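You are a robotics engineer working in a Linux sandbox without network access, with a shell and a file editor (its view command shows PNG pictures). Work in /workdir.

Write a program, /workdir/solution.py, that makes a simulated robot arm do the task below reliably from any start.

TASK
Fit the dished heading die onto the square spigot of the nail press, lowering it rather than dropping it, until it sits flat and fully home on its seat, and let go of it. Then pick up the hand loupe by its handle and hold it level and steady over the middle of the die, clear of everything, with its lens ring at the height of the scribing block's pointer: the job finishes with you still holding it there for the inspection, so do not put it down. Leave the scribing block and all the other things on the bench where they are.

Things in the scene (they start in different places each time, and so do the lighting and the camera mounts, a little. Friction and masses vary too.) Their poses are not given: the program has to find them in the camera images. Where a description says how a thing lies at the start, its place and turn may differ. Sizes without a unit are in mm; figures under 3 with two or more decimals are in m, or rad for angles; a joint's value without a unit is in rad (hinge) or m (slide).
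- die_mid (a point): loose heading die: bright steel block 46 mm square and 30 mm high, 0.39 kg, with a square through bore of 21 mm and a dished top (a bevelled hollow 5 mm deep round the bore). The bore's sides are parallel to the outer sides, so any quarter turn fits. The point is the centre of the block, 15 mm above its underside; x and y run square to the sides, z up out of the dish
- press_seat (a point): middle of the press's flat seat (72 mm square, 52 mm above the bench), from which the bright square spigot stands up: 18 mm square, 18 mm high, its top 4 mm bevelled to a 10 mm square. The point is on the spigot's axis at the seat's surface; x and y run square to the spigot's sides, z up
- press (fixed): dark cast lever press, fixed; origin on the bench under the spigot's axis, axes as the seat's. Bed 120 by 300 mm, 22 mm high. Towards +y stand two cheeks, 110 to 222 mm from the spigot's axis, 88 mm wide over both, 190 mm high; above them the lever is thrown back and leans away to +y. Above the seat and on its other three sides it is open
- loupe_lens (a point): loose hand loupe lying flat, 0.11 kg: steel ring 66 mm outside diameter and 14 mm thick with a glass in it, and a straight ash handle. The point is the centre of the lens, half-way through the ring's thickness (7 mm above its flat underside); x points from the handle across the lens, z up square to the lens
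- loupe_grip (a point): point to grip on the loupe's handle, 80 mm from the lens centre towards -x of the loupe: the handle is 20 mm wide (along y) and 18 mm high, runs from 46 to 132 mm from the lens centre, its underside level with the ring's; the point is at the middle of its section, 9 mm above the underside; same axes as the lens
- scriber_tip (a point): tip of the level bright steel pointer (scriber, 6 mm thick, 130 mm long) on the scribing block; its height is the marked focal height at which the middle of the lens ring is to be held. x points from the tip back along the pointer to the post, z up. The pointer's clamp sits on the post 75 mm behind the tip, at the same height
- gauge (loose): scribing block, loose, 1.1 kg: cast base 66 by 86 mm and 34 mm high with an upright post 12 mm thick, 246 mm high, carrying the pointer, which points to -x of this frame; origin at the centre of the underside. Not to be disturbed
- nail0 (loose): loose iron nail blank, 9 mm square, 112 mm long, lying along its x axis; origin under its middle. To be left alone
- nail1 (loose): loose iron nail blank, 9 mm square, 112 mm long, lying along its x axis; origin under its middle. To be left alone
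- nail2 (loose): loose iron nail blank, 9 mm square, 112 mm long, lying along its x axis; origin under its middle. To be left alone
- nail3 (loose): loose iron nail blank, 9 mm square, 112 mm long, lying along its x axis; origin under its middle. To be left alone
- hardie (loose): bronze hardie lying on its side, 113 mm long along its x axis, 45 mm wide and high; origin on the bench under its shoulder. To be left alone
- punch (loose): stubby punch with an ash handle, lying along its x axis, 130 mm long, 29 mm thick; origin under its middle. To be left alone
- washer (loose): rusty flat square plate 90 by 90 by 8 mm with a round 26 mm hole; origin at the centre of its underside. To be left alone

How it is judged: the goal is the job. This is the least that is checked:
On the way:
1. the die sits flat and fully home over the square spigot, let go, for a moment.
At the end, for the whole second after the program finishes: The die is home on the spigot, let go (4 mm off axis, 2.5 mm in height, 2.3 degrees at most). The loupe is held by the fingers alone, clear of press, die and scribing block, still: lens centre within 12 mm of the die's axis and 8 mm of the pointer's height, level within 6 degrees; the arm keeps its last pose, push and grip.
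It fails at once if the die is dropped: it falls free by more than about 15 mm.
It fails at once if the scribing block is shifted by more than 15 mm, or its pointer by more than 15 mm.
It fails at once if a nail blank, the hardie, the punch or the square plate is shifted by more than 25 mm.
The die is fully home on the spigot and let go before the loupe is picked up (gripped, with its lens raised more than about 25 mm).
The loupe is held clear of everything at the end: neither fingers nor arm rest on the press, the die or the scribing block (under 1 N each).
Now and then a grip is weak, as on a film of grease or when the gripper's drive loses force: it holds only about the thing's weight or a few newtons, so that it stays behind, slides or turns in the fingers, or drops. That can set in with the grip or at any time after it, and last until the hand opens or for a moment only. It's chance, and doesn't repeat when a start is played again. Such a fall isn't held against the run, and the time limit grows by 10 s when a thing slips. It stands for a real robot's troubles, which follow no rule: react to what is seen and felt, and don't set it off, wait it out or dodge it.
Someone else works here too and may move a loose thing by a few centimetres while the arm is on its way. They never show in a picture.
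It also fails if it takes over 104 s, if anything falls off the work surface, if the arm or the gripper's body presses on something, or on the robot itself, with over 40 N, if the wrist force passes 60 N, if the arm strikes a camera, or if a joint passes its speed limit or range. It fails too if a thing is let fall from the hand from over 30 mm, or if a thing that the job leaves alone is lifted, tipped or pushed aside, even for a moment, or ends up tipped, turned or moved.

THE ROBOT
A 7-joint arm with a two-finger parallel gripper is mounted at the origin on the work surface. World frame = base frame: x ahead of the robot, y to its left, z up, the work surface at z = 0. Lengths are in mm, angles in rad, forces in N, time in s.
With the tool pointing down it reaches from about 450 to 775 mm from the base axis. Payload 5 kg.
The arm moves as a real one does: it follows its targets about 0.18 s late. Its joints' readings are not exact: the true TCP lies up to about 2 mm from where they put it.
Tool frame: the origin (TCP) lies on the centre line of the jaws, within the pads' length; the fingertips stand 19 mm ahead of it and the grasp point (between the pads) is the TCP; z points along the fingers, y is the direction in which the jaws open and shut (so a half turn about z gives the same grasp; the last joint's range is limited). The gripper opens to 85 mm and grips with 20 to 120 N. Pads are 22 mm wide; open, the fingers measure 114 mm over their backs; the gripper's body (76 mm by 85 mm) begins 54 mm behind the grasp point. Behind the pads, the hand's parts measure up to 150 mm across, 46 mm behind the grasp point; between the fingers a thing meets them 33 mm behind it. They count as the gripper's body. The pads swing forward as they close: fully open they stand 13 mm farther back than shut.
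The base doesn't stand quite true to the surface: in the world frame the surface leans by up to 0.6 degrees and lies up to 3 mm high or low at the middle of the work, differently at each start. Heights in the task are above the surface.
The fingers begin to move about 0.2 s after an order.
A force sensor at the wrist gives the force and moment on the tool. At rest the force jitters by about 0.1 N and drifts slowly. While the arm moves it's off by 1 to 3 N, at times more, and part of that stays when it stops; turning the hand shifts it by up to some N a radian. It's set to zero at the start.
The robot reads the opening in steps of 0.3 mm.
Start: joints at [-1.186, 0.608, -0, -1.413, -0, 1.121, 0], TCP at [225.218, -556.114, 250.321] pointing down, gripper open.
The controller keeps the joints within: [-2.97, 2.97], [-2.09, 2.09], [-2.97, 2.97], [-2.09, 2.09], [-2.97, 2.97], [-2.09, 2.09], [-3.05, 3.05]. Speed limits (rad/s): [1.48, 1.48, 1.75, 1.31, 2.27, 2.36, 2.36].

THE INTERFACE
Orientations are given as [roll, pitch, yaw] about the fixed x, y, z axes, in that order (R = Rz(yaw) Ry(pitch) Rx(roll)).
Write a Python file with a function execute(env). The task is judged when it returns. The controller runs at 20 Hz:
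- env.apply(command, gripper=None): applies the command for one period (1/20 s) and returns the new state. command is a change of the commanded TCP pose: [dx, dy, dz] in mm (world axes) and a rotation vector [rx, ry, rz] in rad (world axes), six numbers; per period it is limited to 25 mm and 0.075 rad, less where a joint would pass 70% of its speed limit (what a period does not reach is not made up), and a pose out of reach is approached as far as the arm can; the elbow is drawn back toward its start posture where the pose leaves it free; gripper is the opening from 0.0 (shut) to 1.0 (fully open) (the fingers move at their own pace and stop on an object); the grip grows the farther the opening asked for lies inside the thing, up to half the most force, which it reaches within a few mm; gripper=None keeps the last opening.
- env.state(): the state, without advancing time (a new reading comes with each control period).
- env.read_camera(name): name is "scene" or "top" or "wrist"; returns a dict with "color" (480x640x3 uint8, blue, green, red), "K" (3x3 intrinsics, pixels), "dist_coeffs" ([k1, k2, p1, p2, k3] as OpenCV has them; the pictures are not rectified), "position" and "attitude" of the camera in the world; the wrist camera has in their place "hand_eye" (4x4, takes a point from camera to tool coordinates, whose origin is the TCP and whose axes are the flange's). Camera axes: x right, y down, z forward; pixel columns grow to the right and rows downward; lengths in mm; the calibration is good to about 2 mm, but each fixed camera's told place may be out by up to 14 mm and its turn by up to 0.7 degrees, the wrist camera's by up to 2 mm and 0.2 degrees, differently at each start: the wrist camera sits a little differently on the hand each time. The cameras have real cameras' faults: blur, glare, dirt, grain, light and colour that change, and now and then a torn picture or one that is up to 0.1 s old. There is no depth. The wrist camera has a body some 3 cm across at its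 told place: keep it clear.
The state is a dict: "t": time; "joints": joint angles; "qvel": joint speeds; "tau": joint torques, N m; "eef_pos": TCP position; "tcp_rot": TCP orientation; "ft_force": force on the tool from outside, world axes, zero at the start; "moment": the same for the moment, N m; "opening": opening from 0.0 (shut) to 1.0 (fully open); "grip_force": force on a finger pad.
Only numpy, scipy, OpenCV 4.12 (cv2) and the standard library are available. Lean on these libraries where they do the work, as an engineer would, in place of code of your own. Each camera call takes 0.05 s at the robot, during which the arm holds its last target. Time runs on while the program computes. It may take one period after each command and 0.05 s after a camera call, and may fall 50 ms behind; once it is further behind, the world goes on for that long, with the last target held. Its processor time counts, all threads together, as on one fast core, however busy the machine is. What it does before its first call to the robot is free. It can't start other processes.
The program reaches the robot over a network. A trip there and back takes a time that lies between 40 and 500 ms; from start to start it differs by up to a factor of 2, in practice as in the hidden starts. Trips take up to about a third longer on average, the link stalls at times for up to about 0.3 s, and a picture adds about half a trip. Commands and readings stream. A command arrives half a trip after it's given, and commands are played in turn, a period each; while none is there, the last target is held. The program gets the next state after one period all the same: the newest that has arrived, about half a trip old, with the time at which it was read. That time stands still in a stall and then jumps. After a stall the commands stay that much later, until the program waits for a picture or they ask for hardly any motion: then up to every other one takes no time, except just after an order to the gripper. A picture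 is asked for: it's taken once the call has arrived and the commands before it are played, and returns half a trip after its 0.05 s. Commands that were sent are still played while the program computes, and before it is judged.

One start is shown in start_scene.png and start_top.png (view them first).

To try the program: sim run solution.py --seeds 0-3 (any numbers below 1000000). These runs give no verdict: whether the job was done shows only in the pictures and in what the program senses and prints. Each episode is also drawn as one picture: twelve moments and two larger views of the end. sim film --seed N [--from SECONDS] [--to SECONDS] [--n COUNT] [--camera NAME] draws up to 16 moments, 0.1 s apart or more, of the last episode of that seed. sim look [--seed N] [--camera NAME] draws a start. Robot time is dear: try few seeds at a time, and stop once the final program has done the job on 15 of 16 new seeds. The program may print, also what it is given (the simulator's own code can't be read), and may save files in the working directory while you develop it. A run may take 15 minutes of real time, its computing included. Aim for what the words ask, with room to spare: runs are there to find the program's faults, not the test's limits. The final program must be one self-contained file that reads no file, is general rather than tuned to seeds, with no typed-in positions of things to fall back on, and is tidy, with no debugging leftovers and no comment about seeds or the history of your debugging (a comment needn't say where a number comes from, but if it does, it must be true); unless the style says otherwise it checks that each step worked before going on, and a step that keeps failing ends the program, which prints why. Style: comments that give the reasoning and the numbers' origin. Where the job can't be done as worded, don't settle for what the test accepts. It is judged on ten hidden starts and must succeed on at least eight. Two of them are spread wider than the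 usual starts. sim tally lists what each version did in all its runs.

View /workdir/start_scene.png

View /workdir/start_top.png

```bash
cd /workdir; ls -la; sim --help; nproc; python3 -c "import numpy, scipy, cv2; print(numpy.__version__, scipy.__version__, cv2.__version__)"
```

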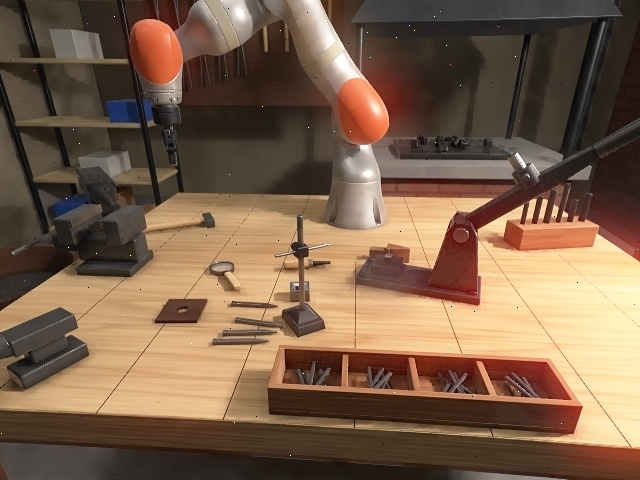

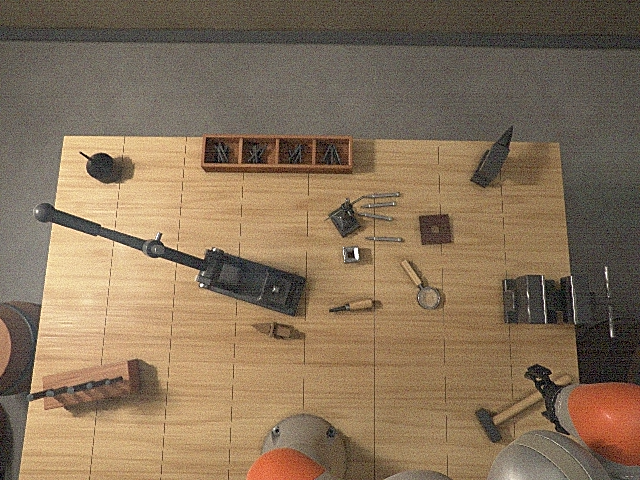

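```text
total 1084
drwxr-xr-x  3 agent agent   4096 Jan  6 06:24 .
drwxr-xr-x 23 root  root    4096 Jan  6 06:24 ..
drwxr-xr-x  2 agent agent   4096 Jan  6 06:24 pics
-rw-r--r--  1 agent agent 374714 Jan  1  1970 start_scene.png
-rw-r--r--  1 agent agent 719898 Jan  1  1970 start_top.png
usage: sim [-h] {run,look,film,tally} ...

positional arguments:
  {run,look,film,tally}

options:
  -h, --help            show this help message and exit
4
2.3.5 1.16.1 4.12.0
```

```bash
cd /workdir; sim run --help; sim look --help; sim film --help; sim tally --help; ls pics; sim tally
```

```text
usage: sim run [-h] [--seeds SEEDS] [--film] program

positional arguments:
  program

options:
  -h, --help     show this help message and exit
  --seeds SEEDS
  --film
usage: sim look [-h] [--seed SEED] [--camera CAMERA]

options:
  -h, --help       show this help message and exit
  --seed SEED
  --camera CAMERA
usage: sim film [-h] [--seed SEED] [--from START] [--to STOP] [--n N]
                [--camera CAMERA]

options:
  -h, --help       show this help message and exit
  --seed SEED
  --from START
  --to STOP
  --n N
  --camera CAMERA
usage: sim tally [-h] [program]

positional arguments:
  program

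options:
  -h, --help  show this help message and exit
no runs yet
```

```bash
cd /workdir; for s in 1 2 3 4 5 6 7 8; do sim look --seed $s --camera top; done; sim look --seed 1 --camera wrist; sim look --seed 1; ls -la pics
```

```text
picture: /workdir/pics/look_1.png
picture: /workdir/pics/look_2.png
picture: /workdir/pics/look_3.png
picture: /workdir/pics/look_4.png
picture: /workdir/pics/look_5.png
picture: /workdir/pics/look_6.png
picture: /workdir/pics/look_7.png
picture: /workdir/pics/look_8.png
picture: /workdir/pics/look_9.png
picture: /workdir/pics/look_10.png
total 4516
drwxr-xr-x 2 agent agent   4096 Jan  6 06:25 .
drwxr-xr-x 3 agent agent   4096 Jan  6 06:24 ..
-rw-r--r-- 1 agent agent 414483 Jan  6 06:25 look_1.png
-rw-r--r-- 1 agent agent 392042 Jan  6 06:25 look_10.png
-rw-r--r-- 1 agent agent 658627 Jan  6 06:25 look_2.png
-rw-r--r-- 1 agent agent 461714 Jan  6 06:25 look_3.png
-rw-r--r-- 1 agent agent 411579 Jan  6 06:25 look_4.png
-rw-r--r-- 1 agent agent 404735 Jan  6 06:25 look_5.png
-rw-r--r-- 1 agent agent 684158 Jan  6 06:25 look_6.png
-rw-r--r-- 1 agent agent 414896 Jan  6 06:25 look_7.png
-rw-r--r-- 1 agent agent 434557 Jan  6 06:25 look_8.png
-rw-r--r-- 1 agent agent 315568 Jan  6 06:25 look_9.png
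```

```bash
cd /workdir; python3 -c "
import cv2,numpy as np
I=[cv2.imread(f'pics/look_{i}.png') for i in range(1,11)]
print([i.shape for i in I])
cv2.imwrite('m1.png',np.vstack([np.hstack(I[0:2]),np.hstack(I[2:4])]))
cv2.imwrite('m2.png',np.vstack([np.hstack(I[4:6]),np.hstack(I[6:8])]))
cv2.imwrite('m3.png',np.hstack(I[8:10]))
"
```

View /workdir/m1.png

View /workdir/m2.png

View /workdir/m3.png

```text
[(480, 640, 3), (480, 640, 3), (480, 640, 3), (480, 640, 3), (480, 640, 3), (480, 640, 3), (480, 640, 3), (480, 640, 3), (480, 640, 3), (480, 640, 3)]
```

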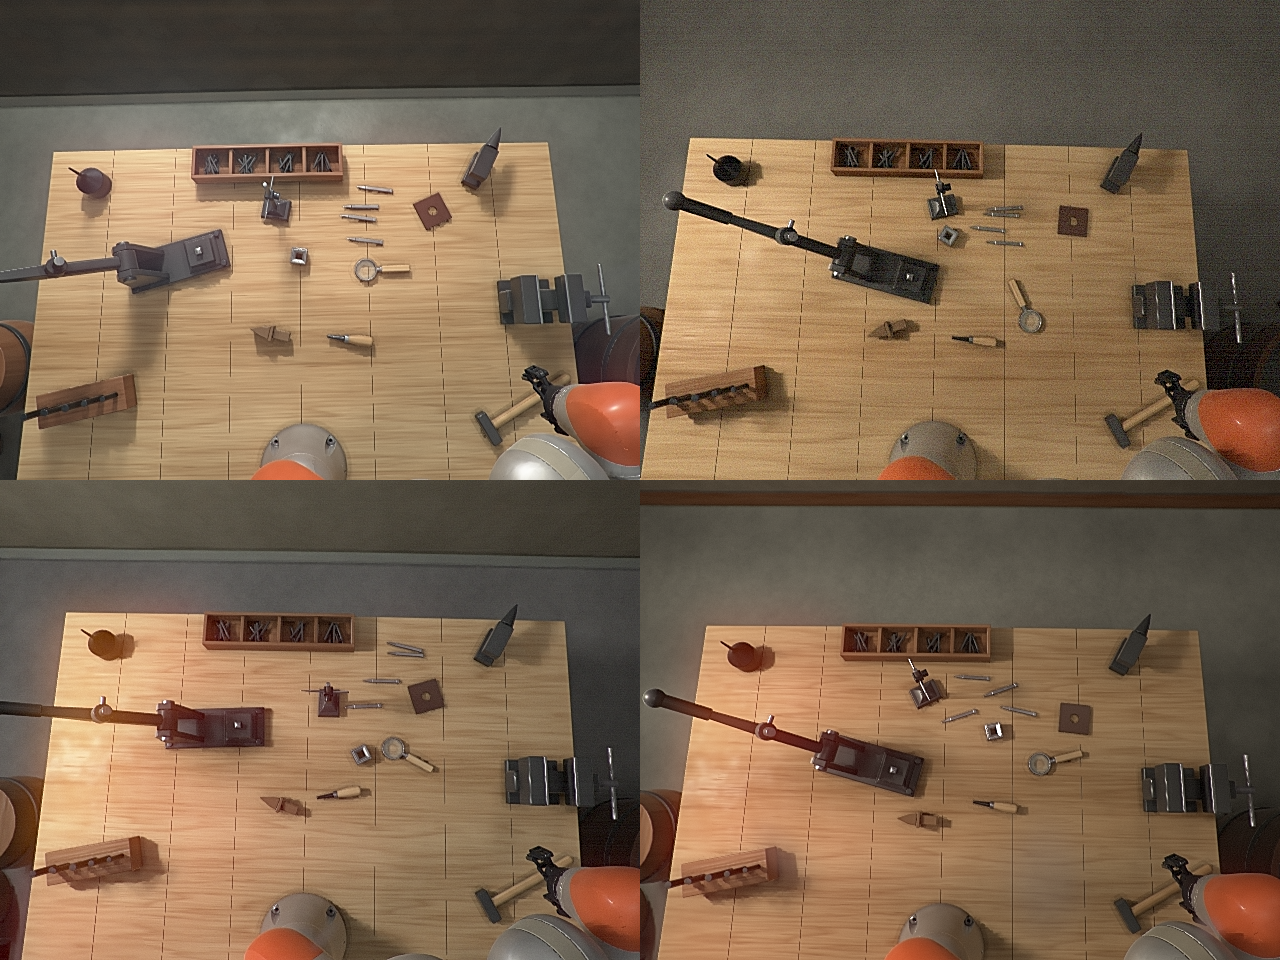

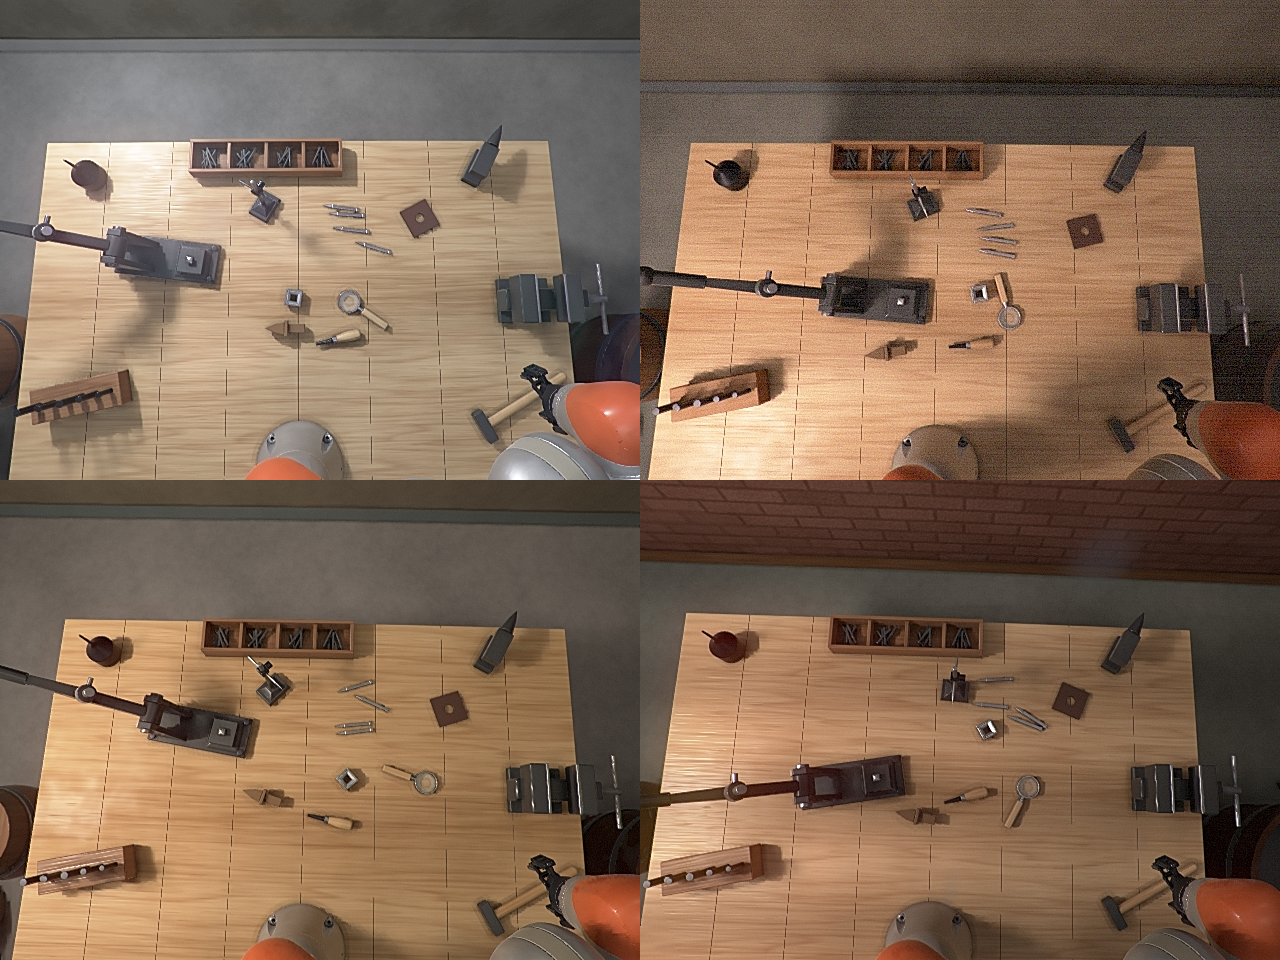

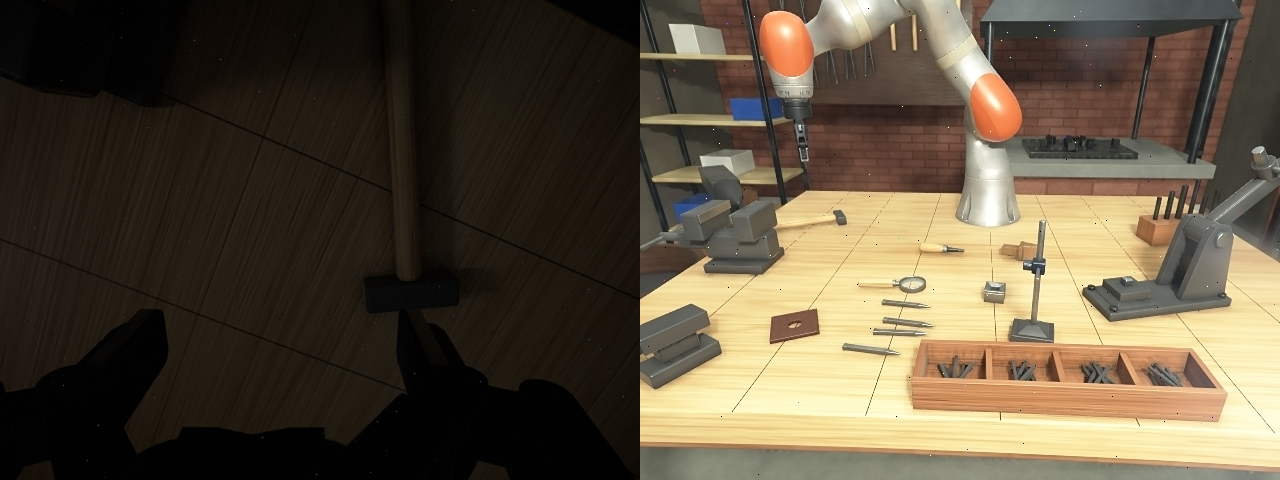

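```bash
cd /workdir; mkdir -p data dev; cat > dev/p0.py <<'E'
import numpy as np, pickle, time
def execute(env):
    np.set_printoptions(precision=4,suppress=True)
    print(env.state())
    for n in ['scene','top','wrist']:
        c=env.read_camera(n)
        print(n,{k:v for k,v in c.items() if k!='color'}, env.state()['t'])
    for i in range(10):
        s=env.apply([0]*6); print(s['t'])
E
sim run dev/p0.py --seeds 1
```

```text
seed 1: ran (3.25 s)
  peaks (forces smoothed over 0.04 s; joint_speed as a share of its limit): {'wrist_N': 0.04, 'joint_speed': 0.0}
  printed:
    {'t': 0.0, 'joints': array([-1.186 ,  0.6078,  0.    , -1.4132,  0.    ,  1.1206, -0.    ]), 'qvel': array([-0.0025,  0.0002,  0.003 ,  0.0029,  0.0015,  0.0028,  0.0011]), 'tau': array([  0.456 , -58.0456,  -0.2615,  23.994 ,  -0.6141,  -0.0043,
             0.0154]), 'eef_pos': array([ 225.2181, -556.1114,  250.3188]), 'tcp_rot': array([-3.1416,  0.    , -1.186 ]), 'ft_force': array([0., 0., 0.]), 'moment': array([ 0.0021, -0.0048,  0.0014]), 'grip_force': 0.0, 'opening': 0.9985128805620607}
    scene {'K': array([[399.1,   0. , 322.9],
           [  0. , 399.1, 250.5],
           [  0. ,   0. ,   1. ]]), 'dist_coeffs': array([0.0277, 0.    , 0.    , 0.    , 0.    ]), 'position': array([1417.8409,  -38.6222,  463.5089]), 'attitude': array([-1.9816, -0.0118,  1.6142])} 0.2917
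    top {'K': array([[431.4   ,   0.    , 329.1467],
           [  0.    , 430.9333, 240.1   ],
           [  0.    ,   0.    ,   1.    ]]), 'dist_coeffs': array([-0.0546,  0.0641,  0.0003, -0.    , -0.0207]), 'position': array([ 401.1416,  -72.9602, 1286.6603]), 'attitude': array([-2.9596,  0.0091, -1.5904])} 0.7583
    wrist {'K': array([[393.1 ,   0.  , 321.73],
           [  0.  , 392.61, 241.  ],
           [  0.  ,   0.  ,   1.  ]]), 'dist_coeffs': array([-0.0536,  0.0594, -0.0008, -0.    , -0.0202]), 'hand_eye': array([[   0.0002,   -0.9593,   -0.2823,   73.7568],
           [   1.    ,    0.0003,   -0.0003,   13.651 ],
           [   0.0004,   -0.2823,    0.9593, -122.8911],
           [   0.    ,    0.    ,    0.    ,    1.    ]])} 1.1917
    1.2417
    1.2833
    1.3417
    1.3917
    1.4417
    1.4667
    1.525
    1.575
    1.6333
    1.6667
seed 1 drawn, picture: /workdir/pics/film_1_1.png
1 run
```

```bash
cd /workdir; cat > dev/p1.py <<'E'
import numpy as np, pickle, time
from scipy.spatial.transform import Rotation as Ro
def down(yaw,pitch=0): return (Ro.from_euler('z',yaw)*Ro.from_euler('y',pitch)*Ro.from_euler('x',np.pi))
def execute(env):
    s=env.state(); P=np.array(s['eef_pos']); R=Ro.from_euler('xyz',s['tcp_rot'])
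    shots=[]; log=[]
    def shot(n):
        c=env.read_camera(n); c['state']=env.state(); c['name']=n; shots.append(c)
    def move(p,r,v=350,w=1.0):
        nonlocal P,R
        p=np.array(p,float); d=p-P; rv=(r*R.inv()).as_rotvec()
        n=int(max(np.linalg.norm(d)/v*1.5,np.linalg.norm(rv)/w*1.5,0.4)*20)
        u=np.linspace(0,1,n+1); u=np.diff(u*u*(3-2*u))
        for k in u: log.append(env.apply(np.r_[d*k,rv*k]))
        P,R=p,r
        for i in range(10): log.append(env.apply([0]*6))
        print(log[-1]['t'],np.round(log[-1]['eef_pos']-P,2),np.round(log[-1]['joints'],2),np.round(log[-1]['ft_force'],2))
    shot('top');shot('scene')
    move([420,-420,330],down(-0.6))
    move([580,-170,330],down(0,-0.15)); shot('wrist')
    move([590,-20,330],down(0,-0.28)); shot('wrist')
    move([590,120,330],down(0,-0.15)); shot('wrist')
    move([560,0,300],down(0,-0.7)); shot('wrist')
    tag='%d'%(abs(shots[0]['position'][0]*1000)%100000)
    print(tag)
    pickle.dump((shots,log),open(f'/workdir/data/s_{tag}.pkl','wb'))
E
sim run dev/p1.py --seeds 1-3; ls data
```

```text
seed 1: ran (10.74 s)
  peaks (forces smoothed over 0.04 s; joint_speed as a share of its limit): {'wrist_N': 2.53, 'joint_speed': 0.69}
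  printed:
    2.275 [-2.75 -2.12 -1.2 ] [-0.89  0.53  0.15 -1.34 -0.08  1.28 -0.13] [1.53 1.26 0.74]
    4.0583 [-1.31 -2.13 -0.02] [-0.49  0.47  0.25 -1.44 -0.08  1.1  -0.23] [ 0.77  1.72 -0.08]
    5.5833 [-0.12 -4.76  0.04] [-0.21  0.36  0.22 -1.61 -0.09  0.9   0.02] [0.21 1.93 0.03]
    7.1417 [ 0.18 -3.71 -0.05] [ 0.09  0.45  0.17 -1.46 -0.12  1.09  0.29] [0.14 2.12 0.37]
    8.8667 [ 5.18 17.87  3.96] [-0.03  0.2   0.08 -2.01 -0.13  0.32  0.16] [-0.91  0.28  0.32]
    1141
seed 2: ran (11.11 s)
  peaks (forces smoothed over 0.04 s; joint_speed as a share of its limit): {'wrist_N': 2.65, 'joint_speed': 0.67}
  printed:
    2.3667 [-2.77 -2.13 -1.21] [-0.89  0.53  0.15 -1.34 -0.08  1.28 -0.13] [0.42 0.61 0.2 ]
    4.1083 [-1.83 -2.99 -0.02] [-0.49  0.47  0.26 -1.44 -0.08  1.1  -0.23] [0.22 0.5  0.26]
    5.725 [-0.1  -5.6   0.07] [-0.22  0.36  0.22 -1.61 -0.09  0.9   0.02] [0.42 0.79 0.68]
    7.3583 [ 0.19 -4.15 -0.05] [ 0.09  0.45  0.17 -1.46 -0.12  1.09  0.29] [-0.05  1.53  0.19]
    9.1667 [ 5.43 18.73  4.09] [-0.02  0.2   0.08 -2.01 -0.13  0.32  0.16] [-0.44 -1.56 -0.73]
    6649
seed 3: ran (10.77 s)
  peaks (forces smoothed over 0.04 s; joint_speed as a share of its limit): {'wrist_N': 2.52, 'joint_speed': 0.68}
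  printed:
    2.2917 [-2.57 -1.96 -1.11] [-0.89  0.53  0.15 -1.34 -0.08  1.28 -0.13] [0.48 0.06 0.07]
    4.0417 [-1.69 -2.75 -0.01] [-0.49  0.47  0.26 -1.44 -0.08  1.1  -0.23] [ 0.16 -0.22 -0.4 ]
    5.6 [-0.1  -4.56  0.04] [-0.21  0.36  0.21 -1.61 -0.09  0.9   0.02] [-0.22  0.67 -0.72]
    7.175 [ 0.17 -3.89 -0.05] [ 0.09  0.45  0.17 -1.46 -0.12  1.09  0.29] [-0.56  0.35 -0.72]
    8.925 [ 5.12 17.7   3.93] [-0.02  0.2   0.08 -2.01 -0.13  0.32  0.16] [-0.45 -0.81 -0.86]
    8167
seed 1 drawn, picture: /workdir/pics/film_4_1.png
seed 2 drawn, picture: /workdir/pics/film_4_2.png
seed 3 drawn, picture: /workdir/pics/film_4_3.png
3 run
s_1141.pkl
s_6649.pkl
s_8167.pkl
```

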